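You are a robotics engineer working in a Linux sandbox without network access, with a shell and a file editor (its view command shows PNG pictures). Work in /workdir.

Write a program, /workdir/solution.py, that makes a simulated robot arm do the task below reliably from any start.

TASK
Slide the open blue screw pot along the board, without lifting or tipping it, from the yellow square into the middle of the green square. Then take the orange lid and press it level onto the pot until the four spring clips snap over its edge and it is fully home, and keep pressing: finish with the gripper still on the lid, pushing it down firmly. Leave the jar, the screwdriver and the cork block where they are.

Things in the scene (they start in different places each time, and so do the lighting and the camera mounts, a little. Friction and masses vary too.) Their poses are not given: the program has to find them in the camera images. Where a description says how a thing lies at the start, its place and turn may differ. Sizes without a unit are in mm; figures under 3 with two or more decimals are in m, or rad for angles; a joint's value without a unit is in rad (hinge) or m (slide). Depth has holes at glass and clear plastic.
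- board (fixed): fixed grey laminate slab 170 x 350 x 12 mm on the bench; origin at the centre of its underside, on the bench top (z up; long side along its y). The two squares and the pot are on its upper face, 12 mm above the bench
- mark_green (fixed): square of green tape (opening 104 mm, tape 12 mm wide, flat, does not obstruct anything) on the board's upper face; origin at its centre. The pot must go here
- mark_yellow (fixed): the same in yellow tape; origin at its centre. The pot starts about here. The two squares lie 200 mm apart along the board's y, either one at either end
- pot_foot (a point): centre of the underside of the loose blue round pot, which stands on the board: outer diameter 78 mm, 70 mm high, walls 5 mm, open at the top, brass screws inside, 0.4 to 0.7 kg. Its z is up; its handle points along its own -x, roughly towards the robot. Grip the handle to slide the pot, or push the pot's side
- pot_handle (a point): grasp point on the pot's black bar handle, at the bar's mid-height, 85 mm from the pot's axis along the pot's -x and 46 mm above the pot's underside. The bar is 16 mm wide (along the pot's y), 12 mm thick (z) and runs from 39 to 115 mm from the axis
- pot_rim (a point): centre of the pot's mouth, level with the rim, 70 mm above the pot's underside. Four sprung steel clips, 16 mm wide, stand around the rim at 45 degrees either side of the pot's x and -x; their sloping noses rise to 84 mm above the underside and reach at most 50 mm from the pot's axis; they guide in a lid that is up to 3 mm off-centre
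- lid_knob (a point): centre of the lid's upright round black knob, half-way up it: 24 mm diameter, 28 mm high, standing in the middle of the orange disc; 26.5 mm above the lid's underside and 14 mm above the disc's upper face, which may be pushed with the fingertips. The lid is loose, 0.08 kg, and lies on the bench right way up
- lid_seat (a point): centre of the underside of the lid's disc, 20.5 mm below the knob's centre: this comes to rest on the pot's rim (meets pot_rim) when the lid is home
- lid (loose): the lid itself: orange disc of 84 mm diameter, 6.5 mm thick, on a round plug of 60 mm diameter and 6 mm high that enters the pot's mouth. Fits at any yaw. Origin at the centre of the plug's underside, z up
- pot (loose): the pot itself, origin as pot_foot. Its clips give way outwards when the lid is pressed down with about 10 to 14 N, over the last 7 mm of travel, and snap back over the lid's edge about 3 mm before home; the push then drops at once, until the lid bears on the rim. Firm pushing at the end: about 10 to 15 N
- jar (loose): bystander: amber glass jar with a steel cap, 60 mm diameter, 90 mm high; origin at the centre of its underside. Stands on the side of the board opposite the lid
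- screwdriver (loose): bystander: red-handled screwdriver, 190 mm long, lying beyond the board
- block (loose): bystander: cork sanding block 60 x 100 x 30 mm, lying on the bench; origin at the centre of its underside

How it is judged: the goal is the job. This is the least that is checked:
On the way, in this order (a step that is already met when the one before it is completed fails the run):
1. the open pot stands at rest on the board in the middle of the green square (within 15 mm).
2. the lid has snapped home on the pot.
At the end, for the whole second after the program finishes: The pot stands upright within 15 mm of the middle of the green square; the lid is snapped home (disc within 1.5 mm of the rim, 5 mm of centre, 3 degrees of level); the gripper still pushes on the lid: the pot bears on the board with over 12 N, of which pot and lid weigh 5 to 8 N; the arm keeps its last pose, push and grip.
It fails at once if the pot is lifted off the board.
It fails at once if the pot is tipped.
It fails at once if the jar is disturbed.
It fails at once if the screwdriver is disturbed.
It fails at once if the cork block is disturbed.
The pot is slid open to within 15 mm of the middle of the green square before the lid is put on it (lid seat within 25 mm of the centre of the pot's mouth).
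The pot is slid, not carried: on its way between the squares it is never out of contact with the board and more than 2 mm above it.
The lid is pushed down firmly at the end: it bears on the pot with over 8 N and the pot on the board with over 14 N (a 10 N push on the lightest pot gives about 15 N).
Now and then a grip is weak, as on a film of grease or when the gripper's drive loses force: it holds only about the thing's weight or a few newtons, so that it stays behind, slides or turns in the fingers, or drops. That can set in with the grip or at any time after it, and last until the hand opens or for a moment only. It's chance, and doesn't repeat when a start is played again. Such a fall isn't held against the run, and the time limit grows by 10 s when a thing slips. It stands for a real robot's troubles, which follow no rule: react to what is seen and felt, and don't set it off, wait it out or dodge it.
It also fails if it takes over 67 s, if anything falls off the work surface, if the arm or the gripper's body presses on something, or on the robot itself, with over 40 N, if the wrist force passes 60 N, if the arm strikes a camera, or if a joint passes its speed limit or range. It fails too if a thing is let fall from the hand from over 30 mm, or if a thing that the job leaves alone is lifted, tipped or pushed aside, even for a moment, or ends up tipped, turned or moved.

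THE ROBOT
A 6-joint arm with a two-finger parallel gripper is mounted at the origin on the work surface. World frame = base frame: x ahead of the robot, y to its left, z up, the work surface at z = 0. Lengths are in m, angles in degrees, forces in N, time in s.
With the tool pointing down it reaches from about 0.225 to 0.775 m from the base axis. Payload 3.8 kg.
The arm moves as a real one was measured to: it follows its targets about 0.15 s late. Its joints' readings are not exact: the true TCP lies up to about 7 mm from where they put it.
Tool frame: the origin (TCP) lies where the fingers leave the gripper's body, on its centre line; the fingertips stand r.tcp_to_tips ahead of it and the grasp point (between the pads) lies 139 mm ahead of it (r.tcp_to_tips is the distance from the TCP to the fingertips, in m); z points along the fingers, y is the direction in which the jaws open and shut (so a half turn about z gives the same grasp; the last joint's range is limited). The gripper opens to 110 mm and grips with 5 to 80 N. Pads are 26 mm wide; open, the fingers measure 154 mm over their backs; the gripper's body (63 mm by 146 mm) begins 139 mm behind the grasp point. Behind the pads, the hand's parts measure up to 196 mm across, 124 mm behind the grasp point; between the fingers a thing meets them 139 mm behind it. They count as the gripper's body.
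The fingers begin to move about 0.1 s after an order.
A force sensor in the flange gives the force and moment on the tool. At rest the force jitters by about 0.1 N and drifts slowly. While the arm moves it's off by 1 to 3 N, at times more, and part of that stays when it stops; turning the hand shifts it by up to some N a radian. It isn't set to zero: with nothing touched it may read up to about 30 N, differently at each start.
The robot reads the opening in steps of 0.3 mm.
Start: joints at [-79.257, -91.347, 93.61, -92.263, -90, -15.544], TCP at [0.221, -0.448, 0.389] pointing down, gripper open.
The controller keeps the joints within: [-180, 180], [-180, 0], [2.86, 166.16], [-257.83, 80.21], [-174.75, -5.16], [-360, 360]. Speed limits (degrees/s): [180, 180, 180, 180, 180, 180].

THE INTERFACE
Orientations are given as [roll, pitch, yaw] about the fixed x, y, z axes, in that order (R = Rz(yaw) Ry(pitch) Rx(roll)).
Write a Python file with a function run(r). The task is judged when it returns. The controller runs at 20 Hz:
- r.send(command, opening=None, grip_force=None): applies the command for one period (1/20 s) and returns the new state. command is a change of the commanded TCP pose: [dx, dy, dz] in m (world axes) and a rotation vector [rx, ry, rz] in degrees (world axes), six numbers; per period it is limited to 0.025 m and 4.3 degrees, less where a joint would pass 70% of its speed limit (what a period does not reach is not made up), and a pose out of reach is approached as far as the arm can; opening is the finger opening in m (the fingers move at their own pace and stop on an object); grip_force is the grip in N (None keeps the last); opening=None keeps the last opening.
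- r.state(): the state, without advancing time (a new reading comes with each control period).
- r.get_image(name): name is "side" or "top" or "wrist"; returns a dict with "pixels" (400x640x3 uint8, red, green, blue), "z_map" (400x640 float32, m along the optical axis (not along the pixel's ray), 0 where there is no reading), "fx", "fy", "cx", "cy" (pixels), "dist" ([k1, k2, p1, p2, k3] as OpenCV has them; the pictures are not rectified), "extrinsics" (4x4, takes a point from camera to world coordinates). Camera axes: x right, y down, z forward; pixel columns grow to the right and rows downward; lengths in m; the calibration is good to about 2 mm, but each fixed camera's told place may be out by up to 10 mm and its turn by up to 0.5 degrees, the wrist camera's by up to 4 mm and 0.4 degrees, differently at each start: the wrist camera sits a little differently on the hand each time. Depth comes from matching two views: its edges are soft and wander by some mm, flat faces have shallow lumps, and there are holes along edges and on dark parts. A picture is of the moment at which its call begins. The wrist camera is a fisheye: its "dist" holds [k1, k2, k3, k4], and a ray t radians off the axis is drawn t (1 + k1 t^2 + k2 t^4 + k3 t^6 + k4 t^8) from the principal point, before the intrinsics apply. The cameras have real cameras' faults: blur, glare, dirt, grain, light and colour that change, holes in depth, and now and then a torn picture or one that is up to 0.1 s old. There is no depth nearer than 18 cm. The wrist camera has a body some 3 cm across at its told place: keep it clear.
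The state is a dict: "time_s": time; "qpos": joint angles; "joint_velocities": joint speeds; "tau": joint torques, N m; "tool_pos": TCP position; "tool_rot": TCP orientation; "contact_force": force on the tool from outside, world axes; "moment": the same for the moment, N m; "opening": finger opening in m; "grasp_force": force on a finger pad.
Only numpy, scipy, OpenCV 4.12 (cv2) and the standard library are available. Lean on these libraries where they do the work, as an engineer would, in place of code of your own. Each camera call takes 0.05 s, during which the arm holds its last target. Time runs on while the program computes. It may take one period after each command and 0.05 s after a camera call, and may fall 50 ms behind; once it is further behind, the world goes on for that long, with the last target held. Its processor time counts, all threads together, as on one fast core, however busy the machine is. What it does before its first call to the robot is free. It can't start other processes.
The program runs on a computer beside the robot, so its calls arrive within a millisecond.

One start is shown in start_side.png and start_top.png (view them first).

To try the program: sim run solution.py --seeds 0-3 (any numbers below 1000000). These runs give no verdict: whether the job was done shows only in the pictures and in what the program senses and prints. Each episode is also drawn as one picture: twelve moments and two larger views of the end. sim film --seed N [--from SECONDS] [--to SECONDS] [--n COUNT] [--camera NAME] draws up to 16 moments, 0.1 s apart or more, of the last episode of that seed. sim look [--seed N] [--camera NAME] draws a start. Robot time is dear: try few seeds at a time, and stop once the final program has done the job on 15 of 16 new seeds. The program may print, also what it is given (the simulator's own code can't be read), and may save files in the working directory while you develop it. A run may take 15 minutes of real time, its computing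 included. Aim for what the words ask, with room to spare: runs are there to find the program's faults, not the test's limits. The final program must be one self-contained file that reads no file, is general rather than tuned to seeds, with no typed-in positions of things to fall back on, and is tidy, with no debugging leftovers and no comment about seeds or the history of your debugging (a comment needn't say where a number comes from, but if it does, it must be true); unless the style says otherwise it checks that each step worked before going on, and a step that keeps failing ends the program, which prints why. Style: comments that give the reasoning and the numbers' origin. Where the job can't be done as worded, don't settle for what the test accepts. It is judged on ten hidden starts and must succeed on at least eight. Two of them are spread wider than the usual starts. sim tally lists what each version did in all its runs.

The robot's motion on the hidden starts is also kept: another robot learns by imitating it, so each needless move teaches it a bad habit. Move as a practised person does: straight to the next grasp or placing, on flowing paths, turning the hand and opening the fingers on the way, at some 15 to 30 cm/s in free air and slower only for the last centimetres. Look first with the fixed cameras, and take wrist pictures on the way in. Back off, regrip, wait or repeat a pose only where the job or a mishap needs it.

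View /workdir/start_side.png

View /workdir/start_top.png

```bash
cd /workdir; ls -la; sim --help; sim run --help; sim look --help; sim film --help; nproc; python3 -c "import scipy,cv2,numpy;print(scipy.__version__,cv2.__version__,numpy.__version__)"; python3 -c "import matplotlib"
```

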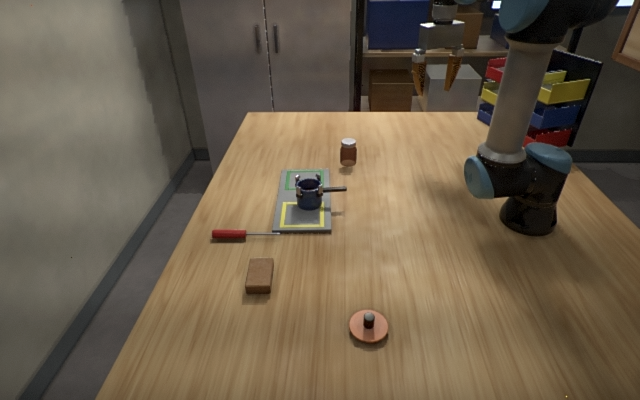

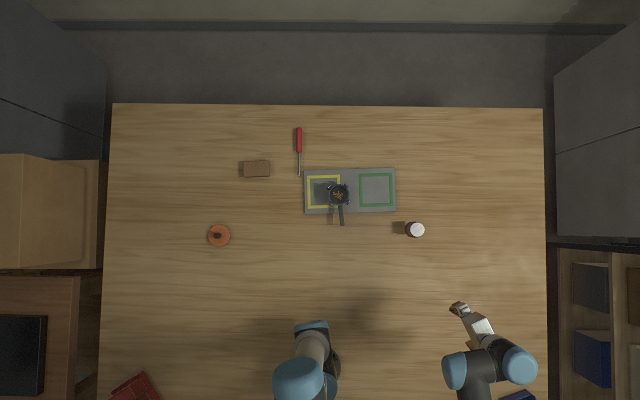

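```text
total 612
drwxr-xr-x  3 agent agent   4096 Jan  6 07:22 .
drwxr-xr-x 23 root  root    4096 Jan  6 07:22 ..
drwxr-xr-x  2 agent agent   4096 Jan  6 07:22 pics
-rw-r--r--  1 agent agent 307548 Jan  1  1970 start_side.png
-rw-r--r--  1 agent agent 301667 Jan  1  1970 start_top.png
usage: sim [-h] {run,look,film,tally} ...

positional arguments:
  {run,look,film,tally}

options:
  -h, --help            show this help message and exit
usage: sim run [-h] [--seeds SEEDS] [--film] program

positional arguments:
  program

options:
  -h, --help     show this help message and exit
  --seeds SEEDS
  --film
usage: sim look [-h] [--seed SEED] [--camera CAMERA]

options:
  -h, --help       show this help message and exit
  --seed SEED
  --camera CAMERA
usage: sim film [-h] [--seed SEED] [--from START] [--to STOP] [--n N]
                [--camera CAMERA]

options:
  -h, --help       show this help message and exit
  --seed SEED
  --from START
  --to STOP
  --n N
  --camera CAMERA
4
1.16.1 4.12.0 2.3.5
Traceback (most recent call last):
  File "<string>", line 1, in <module>
    import matplotlib
ModuleNotFoundError: No module named 'matplotlib'
```

```bash
cd /workdir; mkdir -p d; cat > probe.py <<'E'
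import numpy as np, pickle, glob
def run(r):
    n=len(glob.glob('d/p*.pkl'))
    s=r.state(); print(s, r.tcp_to_tips, [a for a in dir(r) if not a.startswith('_')])
    o={k:r.get_image(k) for k in ('top','side','wrist')}
    for k,v in o.items(): print(k,{a:b for a,b in v.items() if a not in('pixels','z_map')})
    o['s']=s
    pickle.dump(o,open(f'd/p{n}.pkl','wb'))
E
sim run probe.py --seeds 0; sim run probe.py --seeds 1-7 | grep -i seed; ls d pics
```

```text
seed 0: ran (1.45 s)
  peaks (forces smoothed over 0.04 s; joint_speed as a share of its limit): {'wrist_N': 0.03, 'joint_speed': 0.0}
  printed:
    {'time_s': 0.0, 'qpos': array([-79.2586269 , -91.34711964,  93.61259477, -92.26293538,
           -90.00021046, -15.54755355]), 'joint_velocities': array([ 0.04048874, -0.04517005, -0.0720532 , -0.08307573, -0.07734633,
           -0.00262746]), 'tau': array([ 9.80595548e-03, -2.34177780e+01, -2.45377566e+01, -2.79897655e+00,
           -7.80124435e-03,  4.47710207e-03]), 'tool_pos': array([ 0.22142769, -0.44827965,  0.38888246]), 'tool_rot': array([ 1.79999522e+02, -2.50321605e-03,  1.16288927e+02]), 'contact_force': array([  3.78146734,   6.87745664, -11.49482769]), 'moment': array([ 0.25141407, -0.24046406, -0.06001821]), 'grasp_force': 0.0, 'opening': 0.110536} 0.1578 ['Unreachable', 'get_image', 'send', 'state', 'tcp_to_tips']
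    top {'fx': 385.01666666666665, 'fy': 385.1333333333334, 'cx': 322.5444444444445, 'cy': 201.2722222222222, 'dist': array([ 5.900e-03, -4.444e-02, -1.500e-04, -7.000e-05,  3.001e-02]), 'extrinsics': array([[-1.01998689e-02, -9.98011085e-01,  6.22080160e-02,
             5.24558094e-01],
           [-9.99947284e-01,  1.01067115e-02, -1.81200176e-03,
            -1.89692166e-02],
           [ 1.17967937e-03, -6.22232188e-02, -9.98061561e-01,
             1.45300404e+00],
           [ 0.00000000e+00,  0.00000000e+00,  0.00000000e+00,
             1.00000000e+00]])}
    side {'fx': 393.61, 'fy': 393.09, 'cx': 317.26, 'cy': 201.02, 'dist': array([-0.04968,  0.05976, -0.0006 ,  0.00123, -0.02101]), 'extrinsics': array([[-0.9965215 , -0.05934443,  0.05850754,  0.54307632],
           [-0.08091436,  0.52099365, -0.84971671,  0.95319807],
           [ 0.01994389, -0.85149507, -0.52398319,  0.6702624 ],
           [ 0.        ,  0.        ,  0.        ,  1.        ]])}
    wrist {'fx': 172.96666666666664, 'fy': 172.96666666666664, 'cx': 319.5, 'cy': 199.5, 'dist': array([ 0.1158, -0.0274,  0.    ,  0.    ]), 'extrinsics': array([[-0.89680338, -0.43083418, -0.10062606,  0.27694023],
           [-0.44242719,  0.87259276,  0.20697839, -0.50428543],
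           [-0.00136779,  0.23013863, -0.97315689,  0.45181409],
           [ 0.        ,  0.        ,  0.        ,  1.        ]])}
1 run
seed 1: ran (1.45 s)
seed 2: ran (1.45 s)
seed 3: ran (1.45 s)
seed 4: ran (1.45 s)
seed 5: ran (1.45 s)
seed 6: ran (1.45 s)
seed 7: ran (1.45 s)
d:
p0.pkl
p1.pkl
p2.pkl

pics:
```

```bash
cd /workdir; rm d/*; sed -i "s|n=len.*|n=None|; s|    o\['s'\]=s|    o['s']=s; n='%05d'%abs(s['contact_force'][0]*1000); print('id',n)|" probe.py; sim run probe.py --seeds 0-11 | grep -E "^seed|id "; cat > view.py <<'E'
import pickle,glob,cv2,numpy as np
fs=sorted(glob.glob('d/p*.pkl'))
O=[pickle.load(open(f,'rb')) for f in fs]
t=[cv2.resize(o['top']['pixels'][90:290,150:490,::-1],None,fx=1.6,fy=1.6,interpolation=cv2.INTER_CUBIC) for o in O]
cv2.imwrite('d/tops.png',np.vstack([np.hstack(t[i:i+3]) for i in range(0,12,3)]))
o=O[0]
def dz(z): return cv2.applyColorMap(np.uint8(np.clip(z/1.6*255,0,255)),cv2.COLORMAP_TURBO)
cv2.imwrite('d/a.png',np.vstack([np.hstack([o[k]['pixels'][...,::-1],dz(o[k]['z_map'])]) for k in('top','side','wrist')]))
E
python3 view.py
```

View /workdir/d/tops.png

View /workdir/d/a.png

```text
seed 0: ran (1.45 s)
    id 03781
seed 1: ran (1.45 s)
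    id 00916
seed 2: ran (1.45 s)
    id 00286
seed 3: ran (1.45 s)
    id 03330
seed 4: ran (1.45 s)
    id 08505
seed 5: ran (1.45 s)
    id 01411
seed 6: ran (1.45 s)
    id 03428
seed 7: ran (1.45 s)
    id 01973
seed 8: ran (1.45 s)
    id 00234
seed 9: ran (1.45 s)
    id 03552
seed 10: ran (1.45 s)
    id 02501
seed 11: ran (1.45 s)
    id 05458
```

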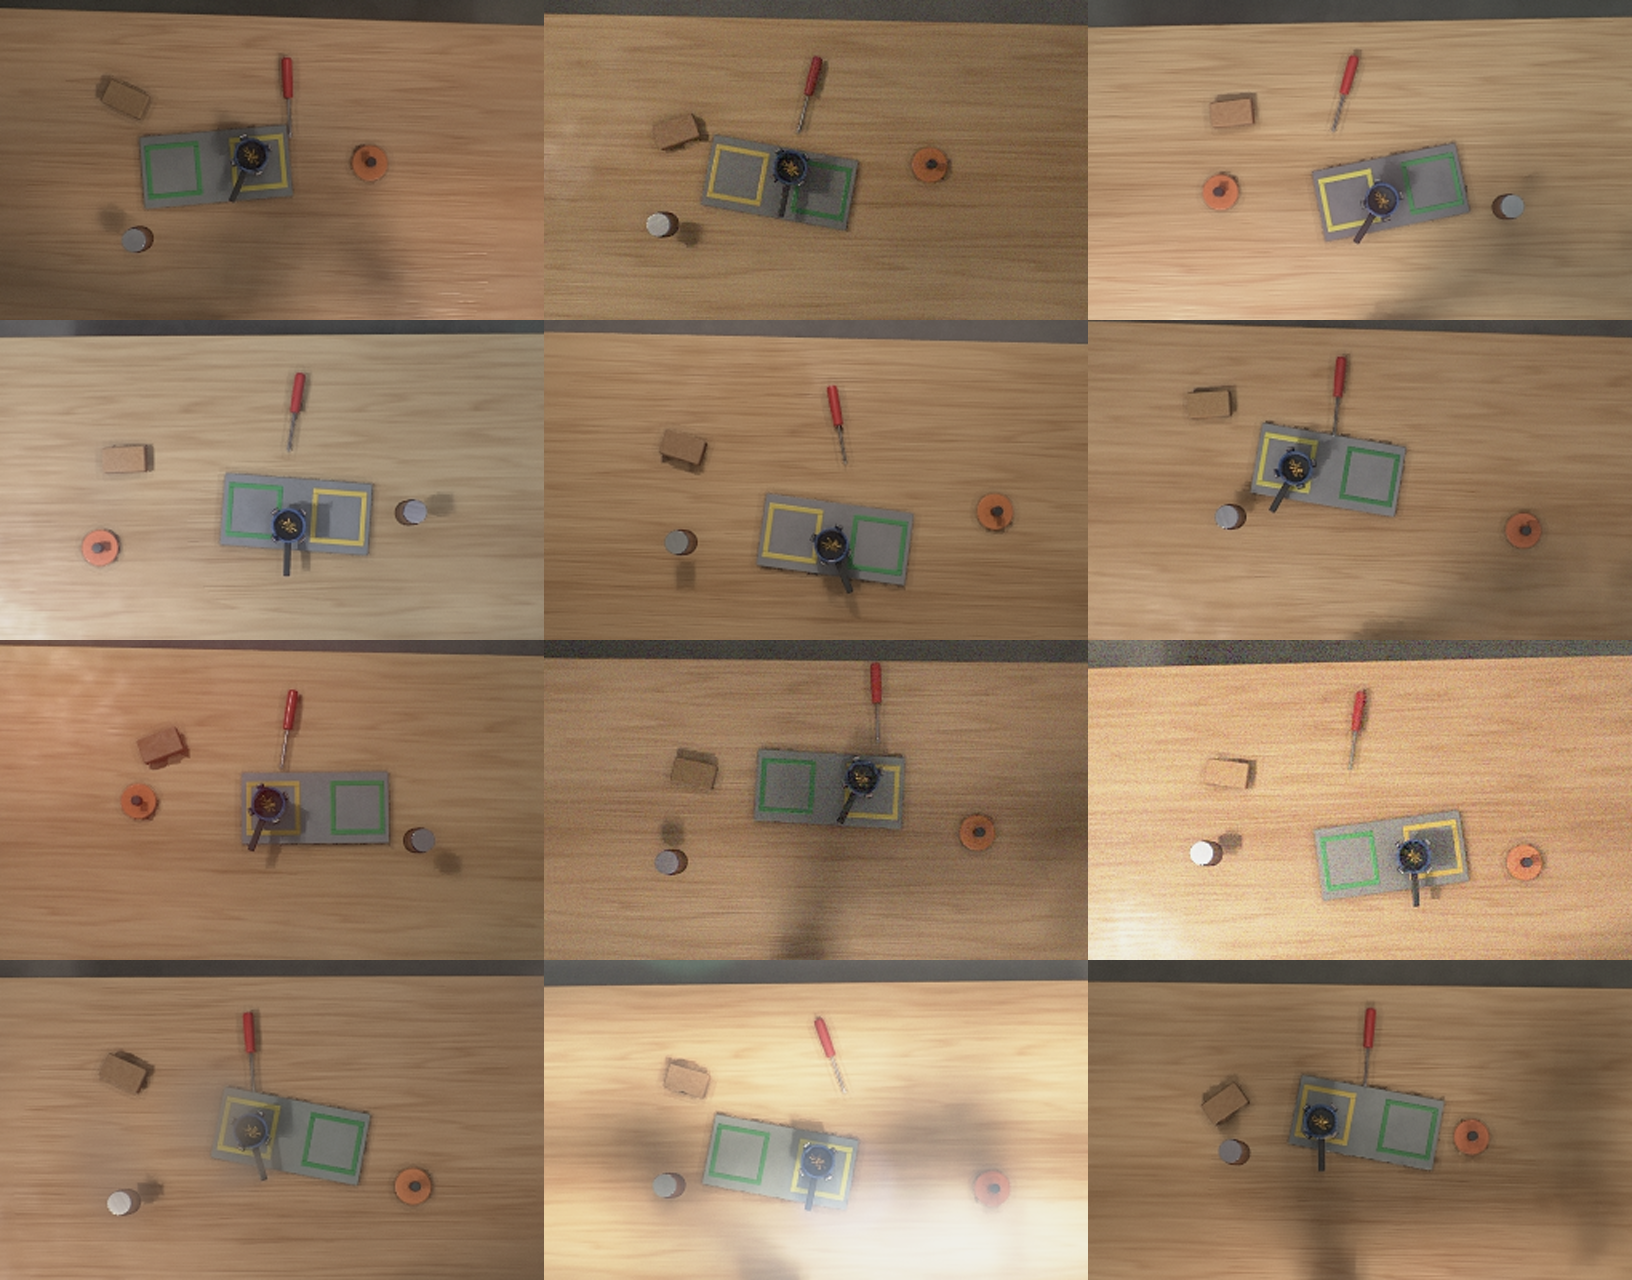

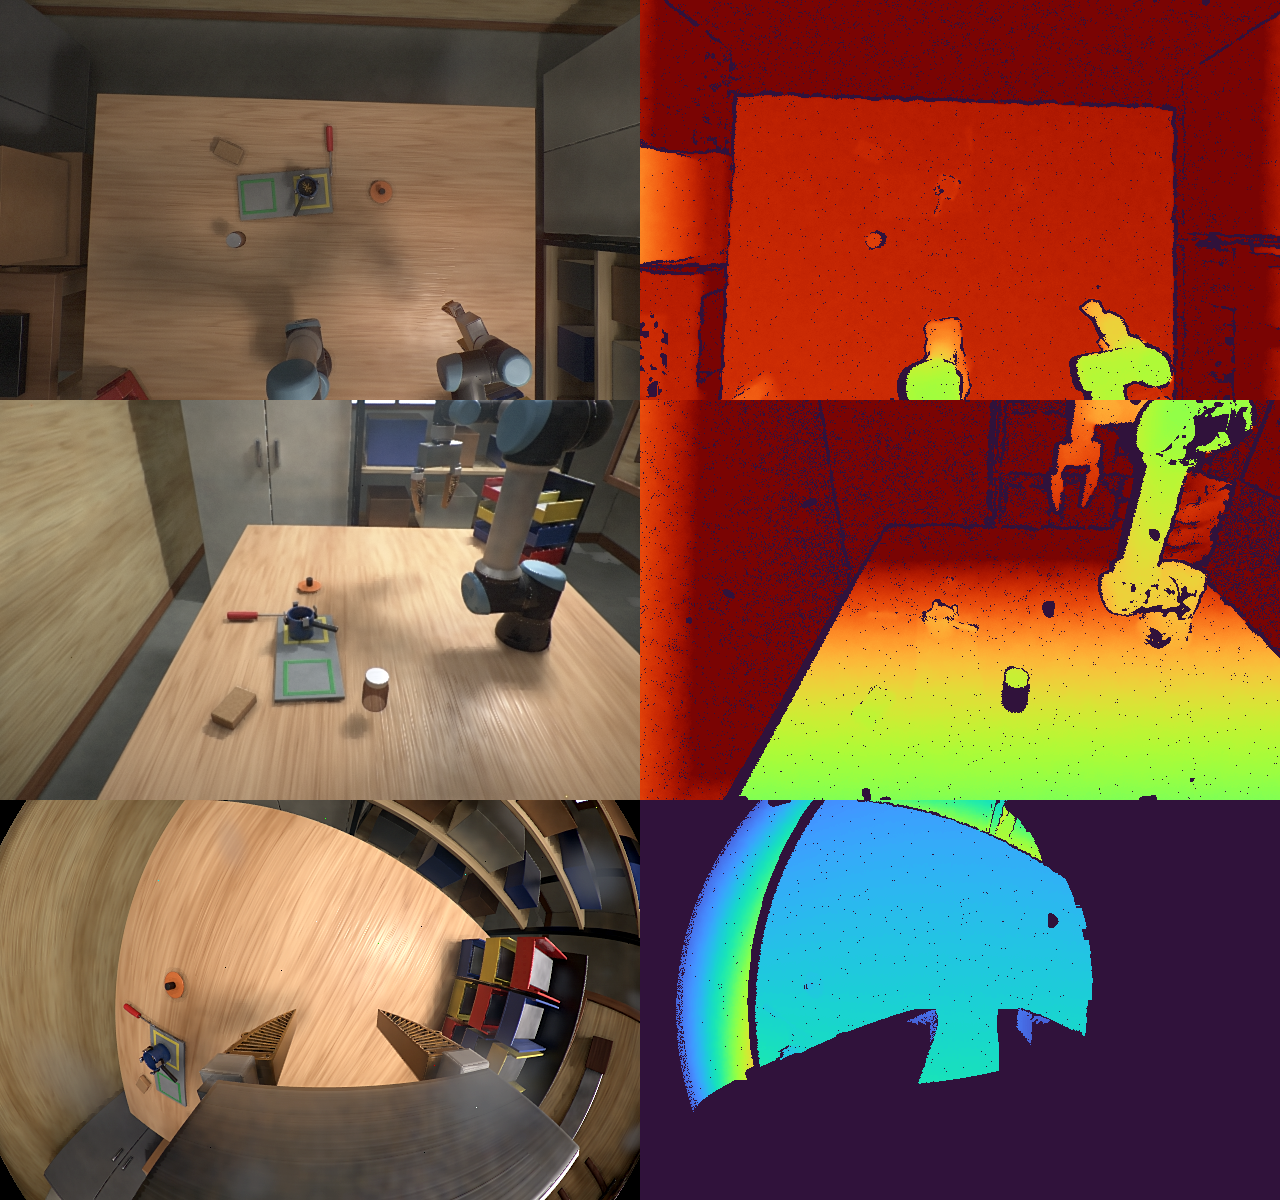

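```bash
cd /workdir; cat > view2.py <<'E'
import pickle,glob,cv2,numpy as np
from scipy.spatial.transform import Rotation as Ro
fs=sorted(glob.glob('d/p*.pkl'))
O=[pickle.load(open(f,'rb')) for f in fs]
def cloud(v,fish):
    K=np.array([[v['fx'],0,v['cx']],[0,v['fy'],v['cy']],[0,0,1]])
    u=np.stack(np.meshgrid(np.arange(640.),np.arange(400.)),-1).reshape(-1,1,2)
    n=(cv2.fisheye.undistortPoints(u,K,v['dist']) if fish else cv2.undistortPoints(u,K,v['dist'])).reshape(400,640,2)
    P=np.dstack([n,np.ones((400,640))])*v['z_map'][...,None]
    return P@v['extrinsics'][:3,:3].T+v['extrinsics'][:3,3]
rows=[];S=[]
for f,o in zip(fs,O):
    ims=[]
    for k in('top','side','wrist'):
        P=cloud(o[k],k=='wrist'); ok=o[k]['z_map']>0
        m=ok&(abs(P[...,2])<.03)&(P[...,0]>.15)&(P[...,0]<.8)&(abs(P[...,1])<.6)
        Q=P[m];A=np.c_[Q[:,:2]-[.5,0],np.ones(len(Q))];w=np.ones(len(Q),bool)
        for i in range(4):
            c=np.linalg.lstsq(A[w],Q[w,2],rcond=None)[0];e=Q[:,2]-A@c;w=abs(e)<2.5*e[w].std()
        print(f,k,(c*1000).round(1),(e[w].std()*1000).round(2),end=' | ')
        h=cv2.applyColorMap(np.uint8(np.clip((P[...,2]+.02)/.12*255,0,255)),cv2.COLORMAP_TURBO);h[~ok]=0
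        ims.append(h)
    s=o['s'];R=Ro.from_euler('xyz',s['tool_rot'],degrees=True).as_matrix()
    print((R.T@(o['wrist']['extrinsics'][:3,3]-s['tool_pos'])*1000).round(1))
    rows.append(cv2.resize(ims[0][90:290,150:490],None,fx=1.6,fy=1.6))
    S.append(cv2.resize(o['side']['pixels'][100:400,100:500,::-1],None,fx=1.3,fy=1.3))
cv2.imwrite('d/h.png',np.vstack([np.hstack(rows[i:i+3]) for i in range(0,12,3)]))
cv2.imwrite('d/s.png',np.vstack([np.hstack(S[i:i+3]) for i in range(0,12,3)]))
E
python3 view2.py
```

View /workdir/d/h.png

View /workdir/d/s.png

```text
d/p00234.pkl top [1.6 0.8 6.8] 4.55 | d/p00234.pkl side [-2.1 -4.3  2.7] 2.32 | d/p00234.pkl wrist [ 0.7 -8.1  0. ] 1.19 | [-74.8  25.  -62.9]
d/p00286.pkl top [5.3 2.5 0.2] 4.56 | d/p00286.pkl side [  7.7   3.  -11.5] 2.3 | d/p00286.pkl wrist [ 1.7 -8.9 -1.2] 1.2 | [-74.8  24.9 -62.9]
d/p00916.pkl top [-1.4  7.2 -0.1] 4.52 | d/p00916.pkl side [-3.2 -2.1 -5.7] 2.14 | d/p00916.pkl wrist [ 4.9 -5.1  0.6] 1.19 | [-74.8  25.  -62.9]
d/p01411.pkl top [-0.   0.  -3.6] 4.53 | d/p01411.pkl side [1.6 4.7 0.9] 2.1 | d/p01411.pkl wrist [ 4.1 -7.8 -2.1] 1.2 | [-74.8  24.9 -62.9]
d/p01973.pkl top [ 7.1 -1.1  1.8] 4.59 | d/p01973.pkl side [-0.6 -0.3  2.9] 2.1 | d/p01973.pkl wrist [ 1.2 -4.2  1.4] 1.19 | [-74.8  25.  -62.9]
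d/p02501.pkl top [ 0.4  7.  -5.1] 4.77 | d/p02501.pkl side [-4.1  4.8 -3.4] 2.3 | d/p02501.pkl wrist [ 7.3 -6.  -1.4] 1.21 | [-74.8  25.  -62.9]
d/p03330.pkl top [-0.2 -4.8  5.9] 4.6 | d/p03330.pkl side [ 1.3 -8.4  6. ] 2.2 | d/p03330.pkl wrist [ 6.4 -4.3  4.7] 1.2 | [-74.8  24.9 -62.9]
d/p03428.pkl top [ 4.6 -6.8  9.2] 4.46 | d/p03428.pkl side [ 6.5 -0.7  3.9] 2.21 | d/p03428.pkl wrist [ 5.5 -4.5  5.5] 1.2 | [-74.8  25.  -62.9]
d/p03552.pkl top [ 1.9 -0.8  4.8] 4.7 | d/p03552.pkl side [ -3.7   6.7 -16.4] 2.22 | d/p03552.pkl wrist [  5.2 -11.8  -1. ] 1.19 | [-74.8  24.9 -62.9]
d/p03781.pkl top [0.2 1.9 8.7] 4.42 | d/p03781.pkl side [-6.9  3.5 -6.4] 2.14 | d/p03781.pkl wrist [ 8.9 -3.8  4.3] 1.21 | [-74.8  25.  -62.9]
d/p05458.pkl top [-3.7 -0.8  4.7] 4.7 | d/p05458.pkl side [ 0.2  1.5 -0.5] 2.14 | d/p05458.pkl wrist [-1.3 -9.  -4.2] 1.21 | [-74.8  24.9 -62.9]
d/p08505.pkl top [ 0.3  0.1 -5.6] 4.74 | d/p08505.pkl side [-4.1  4.4 -8.9] 2.3 | d/p08505.pkl wrist [ 4.7 -5.  -2. ] 1.22 | [-74.8  25.  -62.9]
```

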